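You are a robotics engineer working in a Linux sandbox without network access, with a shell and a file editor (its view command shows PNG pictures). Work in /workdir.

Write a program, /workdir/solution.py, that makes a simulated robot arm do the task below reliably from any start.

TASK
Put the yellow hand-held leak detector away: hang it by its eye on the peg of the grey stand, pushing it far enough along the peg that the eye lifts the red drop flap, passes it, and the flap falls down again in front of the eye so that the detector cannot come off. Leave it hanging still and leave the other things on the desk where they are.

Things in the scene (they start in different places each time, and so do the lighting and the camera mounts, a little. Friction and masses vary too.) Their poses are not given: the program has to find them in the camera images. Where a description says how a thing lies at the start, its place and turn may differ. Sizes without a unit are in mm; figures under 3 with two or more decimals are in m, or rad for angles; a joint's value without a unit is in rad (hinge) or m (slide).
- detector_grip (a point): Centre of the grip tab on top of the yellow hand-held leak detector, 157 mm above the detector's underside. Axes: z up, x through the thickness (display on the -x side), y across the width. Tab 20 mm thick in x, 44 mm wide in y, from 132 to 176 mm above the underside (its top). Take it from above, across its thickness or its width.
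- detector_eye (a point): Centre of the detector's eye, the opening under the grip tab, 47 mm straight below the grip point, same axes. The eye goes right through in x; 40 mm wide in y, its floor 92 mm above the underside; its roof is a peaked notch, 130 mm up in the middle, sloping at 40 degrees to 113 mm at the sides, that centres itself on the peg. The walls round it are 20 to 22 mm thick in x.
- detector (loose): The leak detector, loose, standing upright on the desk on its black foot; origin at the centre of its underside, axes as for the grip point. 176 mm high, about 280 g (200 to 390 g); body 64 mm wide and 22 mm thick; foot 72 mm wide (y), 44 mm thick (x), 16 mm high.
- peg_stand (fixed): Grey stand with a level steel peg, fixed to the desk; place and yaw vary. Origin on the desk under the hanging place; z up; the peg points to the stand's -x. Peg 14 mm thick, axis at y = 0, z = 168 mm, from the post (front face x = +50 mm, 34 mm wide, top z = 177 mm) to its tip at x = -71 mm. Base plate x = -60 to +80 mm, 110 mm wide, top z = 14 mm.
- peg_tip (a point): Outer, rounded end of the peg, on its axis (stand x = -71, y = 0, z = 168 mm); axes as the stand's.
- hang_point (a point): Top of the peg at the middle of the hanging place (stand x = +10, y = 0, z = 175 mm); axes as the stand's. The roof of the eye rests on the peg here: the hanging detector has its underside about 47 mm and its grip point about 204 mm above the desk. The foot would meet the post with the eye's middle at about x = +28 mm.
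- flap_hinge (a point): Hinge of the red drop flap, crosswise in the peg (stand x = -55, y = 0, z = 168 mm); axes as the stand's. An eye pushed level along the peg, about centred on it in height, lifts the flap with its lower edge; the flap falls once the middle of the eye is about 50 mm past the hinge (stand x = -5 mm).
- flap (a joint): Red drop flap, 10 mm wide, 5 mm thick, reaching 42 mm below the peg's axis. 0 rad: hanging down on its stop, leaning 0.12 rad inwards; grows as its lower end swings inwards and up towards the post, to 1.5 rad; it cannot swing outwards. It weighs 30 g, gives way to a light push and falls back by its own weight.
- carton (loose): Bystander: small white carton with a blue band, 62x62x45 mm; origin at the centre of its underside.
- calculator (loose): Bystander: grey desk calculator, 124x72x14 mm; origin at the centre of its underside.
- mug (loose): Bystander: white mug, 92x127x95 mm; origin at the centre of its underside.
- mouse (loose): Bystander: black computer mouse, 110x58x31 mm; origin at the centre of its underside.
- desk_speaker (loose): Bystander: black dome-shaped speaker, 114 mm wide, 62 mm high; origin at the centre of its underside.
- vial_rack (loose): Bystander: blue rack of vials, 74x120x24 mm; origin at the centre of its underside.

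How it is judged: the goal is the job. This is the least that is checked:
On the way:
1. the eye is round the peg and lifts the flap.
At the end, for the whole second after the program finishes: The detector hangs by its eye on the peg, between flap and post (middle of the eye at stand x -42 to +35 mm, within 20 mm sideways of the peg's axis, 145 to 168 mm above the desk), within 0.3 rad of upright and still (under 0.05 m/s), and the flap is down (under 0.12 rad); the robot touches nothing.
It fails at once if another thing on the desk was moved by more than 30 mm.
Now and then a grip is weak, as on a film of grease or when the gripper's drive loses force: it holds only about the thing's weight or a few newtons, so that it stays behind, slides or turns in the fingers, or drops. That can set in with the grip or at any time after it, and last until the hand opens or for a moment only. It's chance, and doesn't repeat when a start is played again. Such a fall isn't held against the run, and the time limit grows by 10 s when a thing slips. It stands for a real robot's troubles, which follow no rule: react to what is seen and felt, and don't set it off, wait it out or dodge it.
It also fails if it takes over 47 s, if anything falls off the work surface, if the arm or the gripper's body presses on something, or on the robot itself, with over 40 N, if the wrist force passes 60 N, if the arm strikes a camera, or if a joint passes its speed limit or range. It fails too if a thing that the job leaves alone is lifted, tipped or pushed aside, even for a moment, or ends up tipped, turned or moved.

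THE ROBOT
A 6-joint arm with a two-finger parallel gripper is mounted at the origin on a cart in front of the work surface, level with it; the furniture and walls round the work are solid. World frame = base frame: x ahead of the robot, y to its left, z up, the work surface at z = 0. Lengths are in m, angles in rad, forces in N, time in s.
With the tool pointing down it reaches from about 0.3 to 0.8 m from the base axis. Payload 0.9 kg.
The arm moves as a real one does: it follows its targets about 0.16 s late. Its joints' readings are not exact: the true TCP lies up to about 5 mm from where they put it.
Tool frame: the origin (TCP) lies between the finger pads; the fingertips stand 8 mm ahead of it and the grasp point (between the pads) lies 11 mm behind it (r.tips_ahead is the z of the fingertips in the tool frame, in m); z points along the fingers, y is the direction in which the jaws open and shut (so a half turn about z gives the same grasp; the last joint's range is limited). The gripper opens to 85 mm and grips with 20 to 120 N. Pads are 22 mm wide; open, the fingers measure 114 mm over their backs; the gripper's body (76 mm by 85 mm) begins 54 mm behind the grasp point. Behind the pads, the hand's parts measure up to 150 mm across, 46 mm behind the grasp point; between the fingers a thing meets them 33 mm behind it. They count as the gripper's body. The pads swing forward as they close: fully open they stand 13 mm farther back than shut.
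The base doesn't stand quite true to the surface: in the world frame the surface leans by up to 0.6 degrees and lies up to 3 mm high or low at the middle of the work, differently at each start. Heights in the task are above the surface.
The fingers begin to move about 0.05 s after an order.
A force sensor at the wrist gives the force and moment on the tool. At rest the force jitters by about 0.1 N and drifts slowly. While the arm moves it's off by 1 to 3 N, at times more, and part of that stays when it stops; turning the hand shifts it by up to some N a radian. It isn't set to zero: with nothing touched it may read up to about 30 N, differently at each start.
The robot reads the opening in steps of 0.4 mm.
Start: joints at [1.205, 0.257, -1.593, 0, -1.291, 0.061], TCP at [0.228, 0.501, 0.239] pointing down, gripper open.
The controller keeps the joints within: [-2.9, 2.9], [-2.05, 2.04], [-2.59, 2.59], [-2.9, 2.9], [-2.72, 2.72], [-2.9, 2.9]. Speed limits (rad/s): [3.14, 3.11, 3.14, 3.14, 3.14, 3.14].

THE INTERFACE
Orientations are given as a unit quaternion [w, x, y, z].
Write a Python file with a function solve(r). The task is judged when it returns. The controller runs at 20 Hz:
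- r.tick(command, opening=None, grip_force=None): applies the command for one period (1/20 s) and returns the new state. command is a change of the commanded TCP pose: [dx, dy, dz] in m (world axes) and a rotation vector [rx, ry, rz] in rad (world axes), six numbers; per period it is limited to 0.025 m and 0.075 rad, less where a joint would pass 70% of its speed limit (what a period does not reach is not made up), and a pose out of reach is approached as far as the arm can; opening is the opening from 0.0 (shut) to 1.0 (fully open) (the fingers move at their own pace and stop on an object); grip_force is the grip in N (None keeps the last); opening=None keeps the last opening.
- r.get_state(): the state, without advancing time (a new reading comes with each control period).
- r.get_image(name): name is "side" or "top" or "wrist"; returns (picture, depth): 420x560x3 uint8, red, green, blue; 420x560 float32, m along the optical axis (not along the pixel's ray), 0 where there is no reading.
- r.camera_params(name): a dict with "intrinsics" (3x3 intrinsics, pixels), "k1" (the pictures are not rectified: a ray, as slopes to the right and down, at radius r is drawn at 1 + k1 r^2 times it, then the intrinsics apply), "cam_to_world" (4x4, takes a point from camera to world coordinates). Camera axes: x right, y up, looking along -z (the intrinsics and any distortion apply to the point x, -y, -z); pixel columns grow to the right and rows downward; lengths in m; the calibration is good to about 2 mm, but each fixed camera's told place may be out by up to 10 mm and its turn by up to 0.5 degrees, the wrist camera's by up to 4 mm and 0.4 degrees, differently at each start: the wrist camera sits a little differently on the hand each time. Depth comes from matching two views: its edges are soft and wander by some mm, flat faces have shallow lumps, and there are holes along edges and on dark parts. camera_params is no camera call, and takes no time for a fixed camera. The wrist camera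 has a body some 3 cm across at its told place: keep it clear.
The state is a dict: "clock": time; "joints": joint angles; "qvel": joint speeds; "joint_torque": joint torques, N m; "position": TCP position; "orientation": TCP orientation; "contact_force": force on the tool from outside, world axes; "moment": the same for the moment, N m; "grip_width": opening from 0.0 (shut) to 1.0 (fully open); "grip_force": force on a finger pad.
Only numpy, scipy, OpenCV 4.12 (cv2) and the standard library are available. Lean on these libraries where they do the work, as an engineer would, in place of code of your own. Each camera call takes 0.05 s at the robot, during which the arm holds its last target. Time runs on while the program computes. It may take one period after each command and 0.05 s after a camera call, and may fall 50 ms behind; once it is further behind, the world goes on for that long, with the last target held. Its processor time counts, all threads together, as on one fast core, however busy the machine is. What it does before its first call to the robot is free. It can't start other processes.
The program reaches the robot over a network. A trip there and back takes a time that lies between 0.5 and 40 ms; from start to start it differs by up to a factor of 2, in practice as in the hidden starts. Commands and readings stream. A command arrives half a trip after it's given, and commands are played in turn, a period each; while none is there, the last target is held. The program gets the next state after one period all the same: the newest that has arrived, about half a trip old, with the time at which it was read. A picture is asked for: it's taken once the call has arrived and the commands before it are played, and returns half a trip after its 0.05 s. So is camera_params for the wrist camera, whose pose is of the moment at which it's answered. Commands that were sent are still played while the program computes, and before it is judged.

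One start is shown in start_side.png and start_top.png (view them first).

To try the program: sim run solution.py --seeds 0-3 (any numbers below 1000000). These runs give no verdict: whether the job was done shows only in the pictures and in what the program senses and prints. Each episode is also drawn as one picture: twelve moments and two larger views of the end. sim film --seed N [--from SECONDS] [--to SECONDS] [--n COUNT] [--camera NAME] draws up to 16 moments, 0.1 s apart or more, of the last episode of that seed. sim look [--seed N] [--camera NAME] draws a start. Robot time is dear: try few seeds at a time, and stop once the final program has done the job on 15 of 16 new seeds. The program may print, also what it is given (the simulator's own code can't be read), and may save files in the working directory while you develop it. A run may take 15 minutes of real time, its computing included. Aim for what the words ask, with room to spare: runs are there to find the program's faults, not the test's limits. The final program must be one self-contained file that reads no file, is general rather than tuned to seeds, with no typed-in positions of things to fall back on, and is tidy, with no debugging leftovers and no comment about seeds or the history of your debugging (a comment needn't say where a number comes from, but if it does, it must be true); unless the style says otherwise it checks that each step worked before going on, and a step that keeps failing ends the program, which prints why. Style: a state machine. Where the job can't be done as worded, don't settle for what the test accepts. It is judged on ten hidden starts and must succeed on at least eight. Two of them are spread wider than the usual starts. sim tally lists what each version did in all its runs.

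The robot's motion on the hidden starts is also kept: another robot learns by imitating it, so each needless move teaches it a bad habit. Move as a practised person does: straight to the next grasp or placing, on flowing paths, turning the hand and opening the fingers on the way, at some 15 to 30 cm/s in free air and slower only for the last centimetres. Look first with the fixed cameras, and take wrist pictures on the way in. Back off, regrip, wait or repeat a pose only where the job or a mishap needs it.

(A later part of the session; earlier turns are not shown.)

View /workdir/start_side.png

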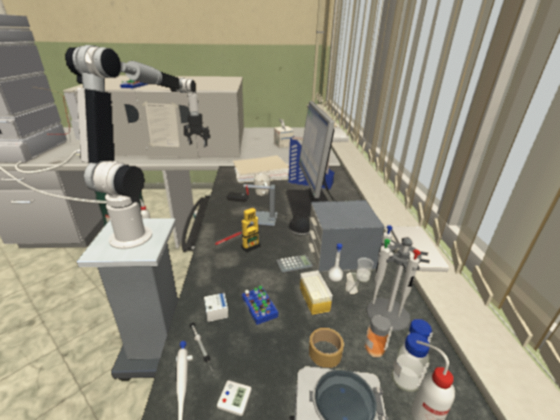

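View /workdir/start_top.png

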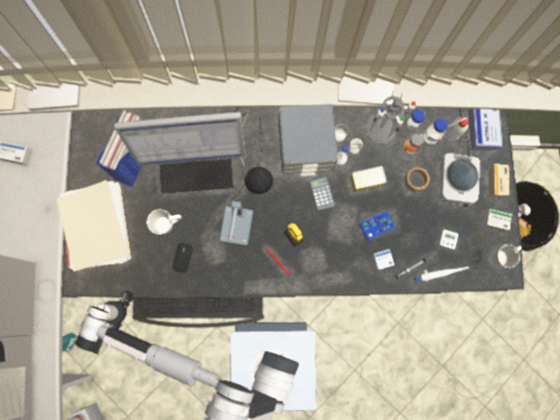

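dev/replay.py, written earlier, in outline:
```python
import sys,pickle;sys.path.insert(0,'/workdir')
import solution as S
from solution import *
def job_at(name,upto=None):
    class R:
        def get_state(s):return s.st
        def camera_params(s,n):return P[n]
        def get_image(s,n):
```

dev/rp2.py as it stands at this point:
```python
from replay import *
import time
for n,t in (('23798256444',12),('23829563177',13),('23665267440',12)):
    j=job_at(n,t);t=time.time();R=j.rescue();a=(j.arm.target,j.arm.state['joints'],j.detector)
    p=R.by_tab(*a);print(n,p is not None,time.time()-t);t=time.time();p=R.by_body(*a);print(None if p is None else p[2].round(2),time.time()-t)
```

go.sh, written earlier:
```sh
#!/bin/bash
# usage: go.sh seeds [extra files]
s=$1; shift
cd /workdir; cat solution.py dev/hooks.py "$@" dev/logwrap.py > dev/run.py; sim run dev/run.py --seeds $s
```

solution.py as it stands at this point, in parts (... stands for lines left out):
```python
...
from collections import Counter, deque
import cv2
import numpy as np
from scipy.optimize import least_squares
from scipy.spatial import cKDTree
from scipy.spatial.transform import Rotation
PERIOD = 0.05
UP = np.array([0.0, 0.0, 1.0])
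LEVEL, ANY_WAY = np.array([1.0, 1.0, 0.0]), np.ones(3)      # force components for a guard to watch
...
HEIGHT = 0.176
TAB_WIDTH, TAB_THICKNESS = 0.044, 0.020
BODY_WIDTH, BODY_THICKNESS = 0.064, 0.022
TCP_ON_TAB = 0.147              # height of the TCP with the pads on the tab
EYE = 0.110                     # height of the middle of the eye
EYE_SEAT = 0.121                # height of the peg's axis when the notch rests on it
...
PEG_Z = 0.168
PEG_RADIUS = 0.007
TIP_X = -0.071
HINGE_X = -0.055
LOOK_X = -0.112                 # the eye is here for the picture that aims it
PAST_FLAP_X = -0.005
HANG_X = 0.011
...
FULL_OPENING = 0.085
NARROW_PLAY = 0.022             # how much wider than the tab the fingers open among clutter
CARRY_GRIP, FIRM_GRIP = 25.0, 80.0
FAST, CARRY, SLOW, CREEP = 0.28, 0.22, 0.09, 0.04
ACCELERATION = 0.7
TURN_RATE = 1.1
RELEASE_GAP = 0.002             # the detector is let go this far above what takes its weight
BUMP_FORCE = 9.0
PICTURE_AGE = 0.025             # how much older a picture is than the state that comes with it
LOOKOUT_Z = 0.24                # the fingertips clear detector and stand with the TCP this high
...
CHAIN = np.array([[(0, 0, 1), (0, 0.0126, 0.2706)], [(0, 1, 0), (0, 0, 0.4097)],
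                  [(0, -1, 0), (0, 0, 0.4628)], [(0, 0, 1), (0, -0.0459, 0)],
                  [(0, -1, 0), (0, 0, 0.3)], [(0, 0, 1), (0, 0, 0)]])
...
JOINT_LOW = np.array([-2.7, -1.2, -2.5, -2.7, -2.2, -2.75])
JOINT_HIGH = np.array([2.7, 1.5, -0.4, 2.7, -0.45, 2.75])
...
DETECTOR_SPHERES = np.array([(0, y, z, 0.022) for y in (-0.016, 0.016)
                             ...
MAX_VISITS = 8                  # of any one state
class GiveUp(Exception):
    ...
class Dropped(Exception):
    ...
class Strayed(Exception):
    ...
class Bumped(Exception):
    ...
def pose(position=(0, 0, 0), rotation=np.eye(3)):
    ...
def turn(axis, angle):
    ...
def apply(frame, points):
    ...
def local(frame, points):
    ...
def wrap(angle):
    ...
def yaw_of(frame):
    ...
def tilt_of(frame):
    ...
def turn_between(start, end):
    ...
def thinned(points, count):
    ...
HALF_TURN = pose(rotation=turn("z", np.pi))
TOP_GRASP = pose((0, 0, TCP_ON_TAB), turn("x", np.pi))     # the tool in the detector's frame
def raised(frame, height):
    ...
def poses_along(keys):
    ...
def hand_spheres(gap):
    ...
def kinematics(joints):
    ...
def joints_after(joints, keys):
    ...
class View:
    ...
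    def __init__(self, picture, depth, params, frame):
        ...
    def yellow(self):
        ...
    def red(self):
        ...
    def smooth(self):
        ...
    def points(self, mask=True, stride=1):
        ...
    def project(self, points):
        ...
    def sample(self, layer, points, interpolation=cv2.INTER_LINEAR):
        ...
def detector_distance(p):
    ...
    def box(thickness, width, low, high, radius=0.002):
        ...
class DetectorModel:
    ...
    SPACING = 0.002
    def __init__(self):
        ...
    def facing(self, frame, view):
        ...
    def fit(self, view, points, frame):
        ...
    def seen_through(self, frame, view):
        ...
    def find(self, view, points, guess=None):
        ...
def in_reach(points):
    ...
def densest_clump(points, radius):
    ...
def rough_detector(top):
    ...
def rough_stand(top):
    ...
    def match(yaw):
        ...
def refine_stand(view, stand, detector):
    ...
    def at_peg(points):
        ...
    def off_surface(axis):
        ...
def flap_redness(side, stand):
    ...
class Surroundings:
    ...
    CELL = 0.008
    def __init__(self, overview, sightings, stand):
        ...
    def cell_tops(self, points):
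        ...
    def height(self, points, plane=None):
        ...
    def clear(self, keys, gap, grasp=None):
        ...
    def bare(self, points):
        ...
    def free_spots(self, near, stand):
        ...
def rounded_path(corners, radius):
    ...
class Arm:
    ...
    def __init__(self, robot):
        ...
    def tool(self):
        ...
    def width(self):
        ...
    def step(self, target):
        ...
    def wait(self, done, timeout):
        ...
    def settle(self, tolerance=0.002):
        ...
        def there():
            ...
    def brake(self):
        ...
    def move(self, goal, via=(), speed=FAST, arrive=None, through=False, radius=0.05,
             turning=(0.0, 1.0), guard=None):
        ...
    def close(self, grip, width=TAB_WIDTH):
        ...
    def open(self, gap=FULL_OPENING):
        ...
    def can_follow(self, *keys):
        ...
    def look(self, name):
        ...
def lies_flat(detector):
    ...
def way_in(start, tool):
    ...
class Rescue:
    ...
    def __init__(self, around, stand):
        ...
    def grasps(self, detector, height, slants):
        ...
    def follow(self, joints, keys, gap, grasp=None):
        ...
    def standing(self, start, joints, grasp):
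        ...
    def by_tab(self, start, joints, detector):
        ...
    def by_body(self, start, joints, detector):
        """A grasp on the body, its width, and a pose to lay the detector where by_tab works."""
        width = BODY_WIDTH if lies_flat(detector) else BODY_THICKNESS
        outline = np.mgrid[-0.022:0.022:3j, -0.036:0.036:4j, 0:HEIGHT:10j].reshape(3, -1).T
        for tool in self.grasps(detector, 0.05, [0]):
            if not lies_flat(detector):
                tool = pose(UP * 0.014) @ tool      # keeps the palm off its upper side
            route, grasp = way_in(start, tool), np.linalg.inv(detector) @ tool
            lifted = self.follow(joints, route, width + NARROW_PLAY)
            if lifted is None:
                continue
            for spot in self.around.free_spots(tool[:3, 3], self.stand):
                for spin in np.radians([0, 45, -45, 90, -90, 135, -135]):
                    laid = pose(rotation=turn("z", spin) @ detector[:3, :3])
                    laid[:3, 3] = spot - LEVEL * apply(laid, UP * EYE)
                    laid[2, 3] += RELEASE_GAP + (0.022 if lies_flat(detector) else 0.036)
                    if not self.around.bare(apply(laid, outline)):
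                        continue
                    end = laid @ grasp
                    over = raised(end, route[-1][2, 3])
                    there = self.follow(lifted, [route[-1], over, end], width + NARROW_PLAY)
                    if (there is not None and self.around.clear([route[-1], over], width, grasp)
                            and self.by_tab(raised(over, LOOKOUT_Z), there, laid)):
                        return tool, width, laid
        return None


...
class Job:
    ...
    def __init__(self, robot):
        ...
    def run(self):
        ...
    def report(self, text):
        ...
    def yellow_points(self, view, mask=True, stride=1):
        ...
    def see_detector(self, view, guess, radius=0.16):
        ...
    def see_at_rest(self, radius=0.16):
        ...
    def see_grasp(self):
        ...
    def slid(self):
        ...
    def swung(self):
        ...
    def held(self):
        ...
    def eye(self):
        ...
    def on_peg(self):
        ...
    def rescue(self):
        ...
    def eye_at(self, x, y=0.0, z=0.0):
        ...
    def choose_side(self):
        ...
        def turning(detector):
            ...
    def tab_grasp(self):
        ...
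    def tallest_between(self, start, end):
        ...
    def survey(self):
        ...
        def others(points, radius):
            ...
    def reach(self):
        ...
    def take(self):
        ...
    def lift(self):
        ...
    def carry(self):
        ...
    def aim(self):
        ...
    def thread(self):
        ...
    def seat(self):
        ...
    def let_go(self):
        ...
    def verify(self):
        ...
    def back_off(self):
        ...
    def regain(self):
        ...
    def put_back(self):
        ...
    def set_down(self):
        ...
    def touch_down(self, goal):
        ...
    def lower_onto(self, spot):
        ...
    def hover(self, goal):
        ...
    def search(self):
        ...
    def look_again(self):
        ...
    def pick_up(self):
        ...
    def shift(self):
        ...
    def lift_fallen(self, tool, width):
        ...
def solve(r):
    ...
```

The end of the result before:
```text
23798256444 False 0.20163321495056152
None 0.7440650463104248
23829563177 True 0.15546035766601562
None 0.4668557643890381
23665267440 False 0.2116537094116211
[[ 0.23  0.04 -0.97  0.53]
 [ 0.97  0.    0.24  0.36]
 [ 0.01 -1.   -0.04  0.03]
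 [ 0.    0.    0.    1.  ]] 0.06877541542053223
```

```bash
cd /workdir/dev; cat > rp3.py <<'E'
from replay import *
for n,t in (('23798256444',12),('23829563177',13)):
    j=job_at(n,t);R=j.rescue();a=(j.arm.target,j.arm.state['joints'],j.detector);A=R.around;log=[]
    for o,m in ((A,'bare'),(A,'clear'),(R,'by_tab'),(S,'joints_after')):
        def w(*x,f=getattr(o,m),m=m):
            r=f(*x);log.append(m[:2]+('-' if r is None or r is False or r is np.False_ else '+'));return r
        setattr(o,m,w)
    R.by_body(*a);print(' '.join(log));print(A.free_spots(j.detector[:3,3],j.stand))
E
python rp3.py
```

```text
cl+ jo+ ba- ba- ba- ba- ba- ba- ba- ba- ba- ba- ba+ cl- ba- ba- ba- ba- ba+ cl+ jo+ cl+ cl+ jo- cl+ jo- cl+ jo- cl+ jo- cl+ jo- cl+ jo- cl+ jo- cl+ jo- cl+ jo- cl+ jo- cl+ jo- cl+ jo- by- ba- ba+ cl- ba+ cl+ jo- ba+ cl+ jo+ cl+ cl+ jo- cl+ jo- cl+ jo- cl+ jo- cl+ jo- cl+ jo- cl+ jo- cl+ jo- cl+ jo- cl+ jo- cl+ jo- cl+ jo- by- ba+ cl+ jo- ba- ba- ba- ba- ba- ba- ba- ba+ cl+ jo+ cl+ cl+ jo- cl+ jo- cl+ jo- cl+ jo- cl+ jo- cl+ jo- cl+ jo- cl+ jo- cl+ jo- cl+ jo- cl+ jo- cl+ jo- by- ba- ba+ cl+ jo+ cl+ cl+ jo- cl+ jo- cl+ jo- cl+ jo- cl+ jo- cl+ jo- cl+ jo- cl+ jo- cl+ jo- cl+ jo- cl+ jo- cl+ jo- by- ba- ba+ cl+ jo- ba+ cl+ jo+ cl+ cl+ jo- cl+ jo- cl+ jo- cl+ jo- cl+ jo- cl+ jo- cl+ jo- cl+ jo- cl+ jo- cl+ jo- cl+ jo- cl+ jo- by- ba+ cl+ jo- cl+ jo+ ba- ba- ba- ba- ba- ba- ba- ba- ba- ba- ba+ cl+ jo- ba- ba- ba- ba- ba+ cl+ jo+ cl+ cl+ jo- cl+ jo- cl+ jo- cl+ jo- cl+ jo- cl+ jo- cl+ jo- cl+ jo- cl+ jo- cl+ jo- cl+ jo- cl+ jo- by- ba- ba+ cl+ jo- ba+ cl+ jo+ cl+ cl- cl- cl- cl- cl- cl- cl- cl- cl- cl- cl+ jo- cl- by- ba+ cl+ jo- ba+ cl+ jo+ cl+ cl- cl- cl- cl- cl- cl- cl- cl- cl+ jo- cl+ jo- cl+ jo- cl+ jo- by- ba- ba- ba- ba- ba- ba- ba- ba+ cl+ jo+ cl+ cl+ jo- cl+ jo- cl+ jo- cl+ jo- cl+ jo- cl+ jo- cl+ jo- cl+ jo- cl+ jo- cl+ jo- cl+ jo- cl+ jo- by- ba- ba+ cl+ jo+ cl+ cl+ jo- cl+ jo- cl+ jo- cl+ jo- cl+ jo- cl+ jo- cl+ jo- cl+ jo- cl+ jo- cl+ jo- cl+ jo- cl+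 jo- by- ba- ba+ cl+ jo+ cl+ cl+ jo- cl+ jo- cl+ jo- cl+ jo- cl+ jo- cl+ jo- cl+ jo- cl+ jo- cl+ jo- cl+ jo- cl+ jo- cl+ jo- by- ba+ cl+ jo- ba+ cl+ jo+ cl+ cl- cl- cl- cl- cl- cl- cl- cl- cl- cl- cl+ jo- cl- by-
[[ 4.53226241e-01 -7.82834148e-02 -3.02620489e-04]
 [ 3.73226241e-01  6.17165852e-02 -9.33101846e-04]
 [ 3.53226241e-01  8.17165852e-02 -1.08134163e-03]
 [ 4.73226241e-01  8.17165852e-02 -2.66947319e-04]
 [ 5.13226241e-01 -2.98283415e-01  2.42158090e-04]]
cl- cl+ jo+ jo+ ba- ba- ba- ba+ cl+ jo+ jo+ cl+ cl+ jo- jo- cl+ jo- jo- cl+ jo- jo- cl+ jo- jo- cl- cl- cl+ jo- jo- cl+ jo- jo- cl+ jo- jo- cl+ jo- jo- cl+ jo- jo- cl+ jo- jo- by- ba- ba- ba- ba- ba- ba- ba- ba- ba- ba- ba+ cl- ba- ba- ba- ba- ba+ cl+ jo+ jo+ cl+ cl- cl- cl- cl- cl- cl- cl- cl- cl- cl- cl+ jo- jo- cl- by- ba+ cl+ jo- jo- ba- ba+ cl+ jo+ jo+ cl+ cl+ jo- jo- cl+ jo- jo- cl+ jo- jo- cl+ jo- jo- cl+ jo- jo- cl+ jo- jo- cl+ jo- jo- cl+ jo- jo- cl+ jo- jo- cl+ jo- jo- cl+ jo- jo- cl+ jo- jo- by- ba- ba- ba- ba- ba- ba+ cl+ jo+ jo+ cl+ cl+ jo- jo- cl+ jo- jo- cl+ jo- jo- cl+ jo- jo- cl+ jo- jo- cl+ jo- jo- cl+ jo- jo- cl+ jo- jo- cl+ jo- jo- cl+ jo- jo- cl+ jo- jo- cl+ jo- jo- by- ba+ cl+ jo+ jo+ cl+ cl- cl- cl- cl- cl- cl- cl- cl- cl+ jo- jo- cl+ jo- jo- cl+ jo- jo- cl+ jo- jo- by- ba- ba+ cl+ jo+ jo+ cl+ cl- cl- cl- cl- cl- cl- cl- cl- cl- cl- cl+ jo- jo- cl+ jo- jo- by- ba- ba+ cl+ jo+ jo+ cl+ cl- cl- cl+ jo- jo- cl+ jo- jo- cl- cl- cl+ jo- jo- cl+ jo- jo- cl+ jo- jo- cl+ jo- jo- cl+ jo- jo- cl+ jo- jo- by- ba- ba- ba+ cl+ jo+ jo+ cl+ cl+ jo- jo- cl+ jo- jo- cl+ jo- jo- cl+ jo- jo- cl+ jo- jo- cl+ jo- jo- cl+ jo- jo- cl+ jo- jo- cl+ jo- jo- cl+ jo- jo- cl+ jo- jo- cl+ jo- jo- by- ba+ cl+ jo- jo- ba- ba+ cl+ jo- jo- ba- ba+ cl+ jo- jo- ba+ cl+ jo+ jo+ cl+ cl+ jo- jo- cl+ jo- jo- cl+ jo- jo- cl+ jo- jo- cl+ jo- jo- cl+ jo- jo- cl+ jo- jo- cl+ jo- jo- cl+ jo- jo- cl+ jo- jo- cl+ jo- jo- cl+ jo- jo- by- ba- ba- ba- ba- ba- ba+ cl+ jo- jo-
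[[ 4.15977784e-01  1.35343788e-01 -1.99758646e-04]
 [ 4.15977784e-01  1.95343788e-01 -3.92957565e-04]
 [ 4.15977784e-01  9.53437877e-02 -7.09593662e-05]
 [ 4.55977784e-01  2.55343788e-01 -6.07041219e-04]
 [ 3.75977784e-01  7.53437877e-02  1.43250080e-05]
 [ 5.75977784e-01  3.53437877e-02  3.87006160e-05]
 [ 5.95977784e-01 -4.65621227e-03  1.57057528e-04]]
```

```bash
cd /workdir; python - <<'E'
exec(open('dev/ed.py').read())
between('                    over = raised(end, route[-1][2, 3])','                        return tool, width, laid','''                    over, above = raised(end, route[-1][2, 3]), raised(end, LOOKOUT_Z)
                    there = self.follow(lifted, [route[-1], over, end, above], width + NARROW_PLAY)
                    if (there is not None and self.around.clear([route[-1], over], width, grasp)
                            and self.by_tab(above, there, laid)):
''')
save()
E
cd dev; python rp2.py; echo "_force('carry',17,2,.55)" > f5.py; echo "_force('thread',3,8)" > f3.py; cd ..; dev/go.sh 14 dev/drop.py dev/f5.py; dev/go.sh 11 dev/drop.py dev/f3.py;  dev/go.sh 8 dev/drop.py dev/f2.py
```

```text
23798256444 False 0.19185781478881836
[[ 0.08 -0.2  -0.98  0.51]
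 [-0.02 -0.98  0.2   0.06]
 [-1.   -0.   -0.08  0.02]
 [ 0.    0.    0.    1.  ]] 0.13925600051879883
23829563177 True 0.15128397941589355
[[ 0.07 -0.45  0.89  0.36]
 [-0.04 -0.89 -0.45  0.14]
 [ 1.   -0.   -0.08  0.02]
 [ 0.    0.    0.    1.  ]] 0.06805729866027832
23665267440 False 0.2144029140472412
[[ 0.23  0.04 -0.97  0.53]
 [ 0.97  0.    0.24  0.36]
 [ 0.01 -1.   -0.04  0.03]
 [ 0.    0.    0.    1.  ]] 0.07874822616577148
seed 14: ran (39.35 s, 0.82 s of it while the program computed)
  peaks (forces smoothed over 0.04 s; joint_speed as a share of its limit): {'wrist_N': 44.01, 'joint_speed': 0.59}
  printed:
      0.0 s  survey
          flap 24.6
      0.3 s  reach
          see True q 0.99 nfit 1 tab [ 0.5011 -0.2102  0.1449] yaw 1.682 tilt 0.007 eye [-185.4 -335.2  -60.1]
      3.6 s  take
      4.9 s  lift
          see True q 0.99 nfit 1 tab [ 0.5021 -0.2088  0.175 ] yaw 1.669 tilt 0.013 eye [-193.7 -309.2  -27.9]
          grasp [-0.7  1.9 -1.8] [-0.01  -0.004  0.013]
      5.5 s  carry
          FORCED carry 17 2
      6.6 s  the detector slipped out of the fingers
      6.7 s  search
          see True q 0.96 nfit 14 tab [0.2643 0.0051 0.0046] yaw 3.002 tilt 1.732 eye [-335.2  -64.1 -155.4]
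          see True q 0.94 nfit 1 tab [0.2649 0.0046 0.0047] yaw 3.044 tilt 1.731 eye [-334.9  -64.8 -155.3]
      7.5 s  look_again
      9.1 s  search
          see True q 0.94 nfit 1 tab [0.2648 0.0045 0.0049] yaw 3.097 tilt 1.731 eye [-335.2  -64.9 -155.1]
          see True q 0.91 nfit 1 tab [0.2654 0.0039 0.005 ] yaw 3.076 tilt 1.732 eye [-334.8  -65.7 -155. ]
      9.3 s  pick_up
      9.3 s  the hand cannot get at the tab
      9.3 s  shift
          see True q 0.97 nfit 1 tab [0.2593 0.005  0.0038] yaw 3.074 tilt 1.740 eye [-339.2  -62.  -155.9]
          see True q 0.98 nfit 1 tab [0.2595 0.0098 0.1035] yaw 3.097 tilt 1.726 eye [-339.3  -58.7  -56.8]
          grasp [ 1.7  1.8 -0.6] [ 0.056 -0.002  0.001]
     17.8 s  contact came early
     18.7 s  look_again
     20.2 s  search
          see True q 0.92 nfit 1 tab [0.3548 0.0277 0.0102] yaw -2.330 tilt 1.657 eye [-229.6  -18.4 -152.6]
          see True q 0.92 nfit 1 tab [0.3536 0.0297 0.0102] yaw -2.322 tilt 1.658 eye [-229.8  -16.6 -152.5]
     20.4 s  pick_up
          see True q 0.98 nfit 1 tab [0.3532 0.0263 0.0084] yaw -2.254 tilt 1.647 eye [-231.5  -19.3 -154.7]
          see True q 0.98 nfit 1 tab [0.3565 0.0241 0.1083] yaw -2.573 tilt 1.599 eye [-229.5  -21.5  -56.6]
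          grasp [1.3 3.3 0.4] [-0.03  -0.048 -0.007]
     24.9 s  set_down
          see True q 0.98 nfit 1 tab [0.3658 0.0205 0.1906] yaw 1.722 tilt 0.061 eye [-250.5  -47.4  -12.3]
          grasp [0.9 1.4 0.6] [-0.001 -0.005 -0.003]
     30.6 s  search
          see True q 0.98 nfit 1 tab [0.3659 0.0188 0.1458] yaw 1.714 tilt 0.028 eye [-251.5  -50.9  -57.1]
          see True q 0.98 nfit 1 tab [0.3674 0.0191 0.146 ] yaw 1.716 tilt 0.002 eye [-250.9  -50.9  -57. ]
     30.8 s  take
     32.2 s  lift
          see True q 0.99 nfit 1 tab [0.3681 0.0191 0.1737] yaw 1.709 tilt 0.015 eye [-250.9  -51.1  -29.3]
          grasp [0.4 1.6 0.6] [-0.011 -0.004  0.006]
     32.8 s  carry
     34.5 s  aim
          see True q 0.98 nfit 1 tab [0.4745 0.1075 0.205 ] yaw 0.319 tilt 0.010 eye [-121.6   -0.2    2. ]
          grasp [0.5 0.7 0.5] [ 0.001 -0.003  0.004]
          stand [ 5.815e-01  1.552e-01 -5.000e-04] 0.343 tip shift [-5.2 10.3  1.5] dyaw 0.029
     34.6 s  thread
     36.0 s  seat
          see True q 0.97 nfit 1 tab [0.5796 0.1531 0.2048] yaw 0.345 tilt 0.017 eye [-2.7 -0.8  0.3]
          grasp [0.5 2.2 0.6] [-0.015 -0.01   0.003]
     36.5 s  let_go
     37.7 s  verify
          flap 25.1
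          see True q 0.99 nfit 1 tab [0.5922 0.1598 0.1942] yaw 0.348 tilt 0.006 eye [ 11.8   0.7 -10.3]
          see True q 0.99 nfit 1 tab [0.5923 0.1596 0.1938] yaw 0.345 tilt 0.008 eye [ 11.9   0.6 -10.7]
     38.0 s  done: the detector hangs at x = 12 mm and the flap is down
    LOG /workdir/dev/logs/23959861920.pkl
seed 14 drawn, picture: /workdir/pics/film_27_14.png
1 run
seed 11: ran (31.95 s, 0.57 s of it while the program computed)
  peaks (forces smoothed over 0.04 s; joint_speed as a share of its limit): {'wrist_N': 17.12, 'joint_speed': 0.49}
  printed:
      0.0 s  survey
          flap 18.2
      0.3 s  reach
          see True q 0.99 nfit 1 tab [ 0.5027 -0.1464  0.1395] yaw 1.572 tilt 0.024 eye [  60.8 -344.6  -65.5]
      3.4 s  take
      4.8 s  lift
          see True q 0.99 nfit 1 tab [ 0.5038 -0.1456  0.1695] yaw 1.570 tilt 0.007 eye [  39.  -336.4  -28. ]
          grasp [-0.2  1.9 -1.8] [-0.003 -0.005  0.002]
      5.3 s  carry
      7.8 s  aim
          see True q 0.99 nfit 1 tab [0.4343 0.2216 0.1999] yaw -0.258 tilt 0.005 eye [-122.9    0.6    2.4]
          grasp [-0.1  2.  -1.8] [-0.004 -0.006 -0.001]
          stand [ 0.5511  0.2013 -0.0069] -0.235 tip shift [-4.8  9.2  0.5] dyaw 0.027
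      7.9 s  thread
          FORCED thread 3 8
      8.7 s  the detector slipped out of the fingers
      8.7 s  search
          see True q 0.98 nfit 14 tab [0.4908 0.4199 0.0226] yaw -0.192 tilt 1.614 eye [-108.   161.6 -136.8]
          see True q 0.98 nfit 1 tab [0.4908 0.4198 0.0227] yaw -0.193 tilt 1.611 eye [-108.   161.5 -136.8]
      9.4 s  look_again
     11.0 s  search
          see True q 0.99 nfit 1 tab [0.4897 0.4192 0.023 ] yaw -0.188 tilt 1.611 eye [-108.7  160.6 -136.6]
          see True q 0.98 nfit 1 tab [0.4891 0.4185 0.0232] yaw -0.186 tilt 1.608 eye [-109.1  159.8 -136.4]
     11.1 s  pick_up
          see True q 0.95 nfit 1 tab [0.4921 0.4234 0.021 ] yaw -0.178 tilt 1.601 eye [-107.   165.3 -138.9]
          see True q 0.99 nfit 1 tab [0.4912 0.4245 0.1239] yaw -0.183 tilt 1.594 eye [-108.3  166.2  -36.3]
          grasp [ 1.1 -0.1 -0.4] [-0.007 -0.003 -0.042]
     16.3 s  set_down
          see True q 0.98 nfit 1 tab [0.4935 0.4317 0.1844] yaw 0.592 tilt 0.020 eye [-109.   210.8  -13.6]
          grasp [ 1.8 -0.1 -0.3] [ 0.     0.011 -0.018]
     23.8 s  search
          see True q 0.98 nfit 1 tab [0.4945 0.426  0.1393] yaw 0.577 tilt 0.005 eye [-107.2  205.3  -58.7]
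          see True q 0.99 nfit 1 tab [0.4942 0.4263 0.1394] yaw 0.581 tilt 0.008 eye [-107.4  205.6  -58.7]
     24.0 s  take
     25.3 s  lift
          see True q 0.99 nfit 1 tab [0.4942 0.424  0.1664] yaw 0.579 tilt 0.004 eye [-107.3  203.1  -31.7]
          grasp [ 0.   2.5 -0.5] [0.002 0.001 0.003]
     25.9 s  carry
     27.3 s  aim
          see True q 0.99 nfit 1 tab [0.4325 0.2312 0.1995] yaw -0.236 tilt 0.013 eye [-122.3    0.9    1.5]
          grasp [-0.   0.8 -0.5] [0.014 0.001 0.004]
          stand [ 0.5509  0.2015 -0.0069] -0.235 tip shift [-0.2  0.1  0. ] dyaw -0.000
     27.4 s  thread
     28.8 s  seat
          see True q 0.99 nfit 1 tab [0.5472 0.2016 0.1977] yaw -0.228 tilt 0.012 eye [-3.6 -0.2 -0.3]
          grasp [ 0.   1.6 -0.6] [ 0.002  0.001 -0.002]
     29.3 s  let_go
     30.4 s  verify
          flap 18.7
          see True q 0.99 nfit 1 tab [0.5617 0.1981 0.1883] yaw -0.237 tilt 0.011 eye [11.4 -0.4 -9.8]
          see True q 0.99 nfit 1 tab [0.5615 0.1975 0.1878] yaw -0.236 tilt 0.013 eye [ 11.5  -1.  -10.2]
     30.6 s  done: the detector hangs at x = 11 mm and the flap is down
    LOG /workdir/dev/logs/23993488113.pkl
seed 11 drawn, picture: /workdir/pics/film_28_11.png
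1 run
seed 8: ran (33.42 s, 0.68 s of it while the program computed)
  peaks (forces smoothed over 0.04 s; joint_speed as a share of its limit): {'wrist_N': 24.83, 'joint_speed': 0.5}
  printed:
      0.0 s  survey
          flap 15.8
      0.3 s  reach
          see True q 0.98 nfit 1 tab [ 0.6282 -0.2581  0.1455] yaw 1.465 tilt 0.018 eye [ -87.6 -447.1  -59.5]
      4.0 s  take
      5.3 s  lift
          see True q 0.99 nfit 1 tab [ 0.6269 -0.2569  0.1731] yaw 1.462 tilt 0.013 eye [ -96.7 -441.2  -30.5]
          grasp [-0.5 -0.6 -0.1] [ 0.016 -0.007  0.003]
      5.9 s  carry
      8.4 s  aim
          see True q 0.99 nfit 1 tab [0.4679 0.1545 0.2055] yaw 0.313 tilt 0.016 eye [-121.     0.2    2. ]
          grasp [-0.5 -0.3 -0.3] [ 0.001 -0.006  0.006]
          stand [ 0.5792  0.201  -0.0007] 0.295 tip shift [-0.9 10.7  0.8] dyaw -0.020
      8.4 s  thread
          FORCED thread 10 8
      9.5 s  the detector slipped out of the fingers
      9.6 s  search
          see True q 0.99 nfit 14 tab [0.3188 0.1872 0.0114] yaw -0.099 tilt 1.652 eye [-219.3   48.  -153. ]
          see True q 0.98 nfit 1 tab [0.3183 0.1865 0.0112] yaw -0.125 tilt 1.654 eye [-219.9   47.8 -153. ]
     10.3 s  look_again
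     12.0 s  search
          see True q 0.95 nfit 1 tab [0.319  0.1861 0.0121] yaw -0.174 tilt 1.647 eye [-219.5   46.6 -152.5]
          see True q 0.93 nfit 1 tab [0.3186 0.1848 0.012 ] yaw -0.127 tilt 1.646 eye [-220.1   45.9 -152.6]
     12.1 s  pick_up
          see True q 0.99 nfit 1 tab [0.3193 0.1845 0.0121] yaw -0.046 tilt 1.644 eye [-219.4   45.7 -152.6]
          see True q 0.99 nfit 1 tab [0.3192 0.1817 0.1109] yaw -0.250 tilt 1.625 eye [-220.4   42.7  -54.4]
          grasp [-1.   0.2  0.1] [-0.005  0.019 -0.007]
     16.6 s  set_down
          see True q 1.0 nfit 1 tab [0.3513 0.2073 0.1911] yaw 2.263 tilt 0.032 eye [-216.4   71.1  -13.3]
          grasp [-1.2  2.3  0.5] [-0.026  0.002 -0.007]
     22.7 s  search
          see True q 0.99 nfit 1 tab [0.352  0.2081 0.1475] yaw -0.908 tilt 0.019 eye [-216.    72.9  -56.8]
          see True q 1.0 nfit 1 tab [0.3524 0.2084 0.1475] yaw -0.902 tilt 0.023 eye [-215.8   73.1  -56.8]
     22.9 s  take
     24.2 s  lift
          see True q 0.99 nfit 1 tab [0.3517 0.2076 0.151 ] yaw -0.908 tilt 0.011 eye [-216.1   72.6  -53.3]
          grasp [-0.5  0.3 25.5] [ 0.002 -0.011  0.006]
     24.8 s  the detector slides in the fingers
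     24.8 s  put_back
     24.9 s  the detector slipped out of the fingers
     24.9 s  search
          see True q 0.98 nfit 1 tab [0.3514 0.2075 0.1476] yaw -0.906 tilt 0.026 eye [-217.1   72.2  -56.8]
          see True q 0.99 nfit 1 tab [0.3517 0.2078 0.1474] yaw -0.912 tilt 0.014 eye [-216.3   72.5  -56.9]
     25.4 s  take
     26.5 s  lift
          see True q 1.0 nfit 1 tab [0.3513 0.2073 0.1741] yaw -0.910 tilt 0.018 eye [-216.9   72.3  -30.2]
          grasp [-0.5 -0.1  0.7] [ 0.012 -0.01  -0.002]
     27.1 s  carry
     28.6 s  aim
          see True q 0.99 nfit 1 tab [0.4628 0.1672 0.207 ] yaw 0.290 tilt 0.006 eye [-121.1    1.6    2.6]
          grasp [-0.5  0.1  0.8] [ 0.008 -0.01  -0.005]
          stand [ 5.786e-01  2.006e-01 -2.000e-04] 0.295 tip shift [-0.8 -0.2  0.4] dyaw 0.000
     28.6 s  thread
     30.0 s  seat
          see True q 1.0 nfit 1 tab [0.5755 0.2003 0.2051] yaw 0.294 tilt 0.009 eye [-3.   0.3  0.3]
          grasp [-0.6 -0.3  0.8] [ 0.017 -0.012 -0.005]
     30.6 s  let_go
     31.8 s  verify
          flap 17.3
          see True q 1.0 nfit 1 tab [0.5895 0.2042 0.1944] yaw 0.290 tilt 0.022 eye [ 11.3  -0.5 -10.4]
          see True q 0.99 nfit 1 tab [0.5897 0.2039 0.1937] yaw 0.293 tilt 0.014 eye [ 11.3  -0.5 -11. ]
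     32.1 s  done: the detector hangs at x = 11 mm and the flap is down
    LOG /workdir/dev/logs/24034789750.pkl
seed 8 drawn, picture: /workdir/pics/film_29_8.png
1 run
```

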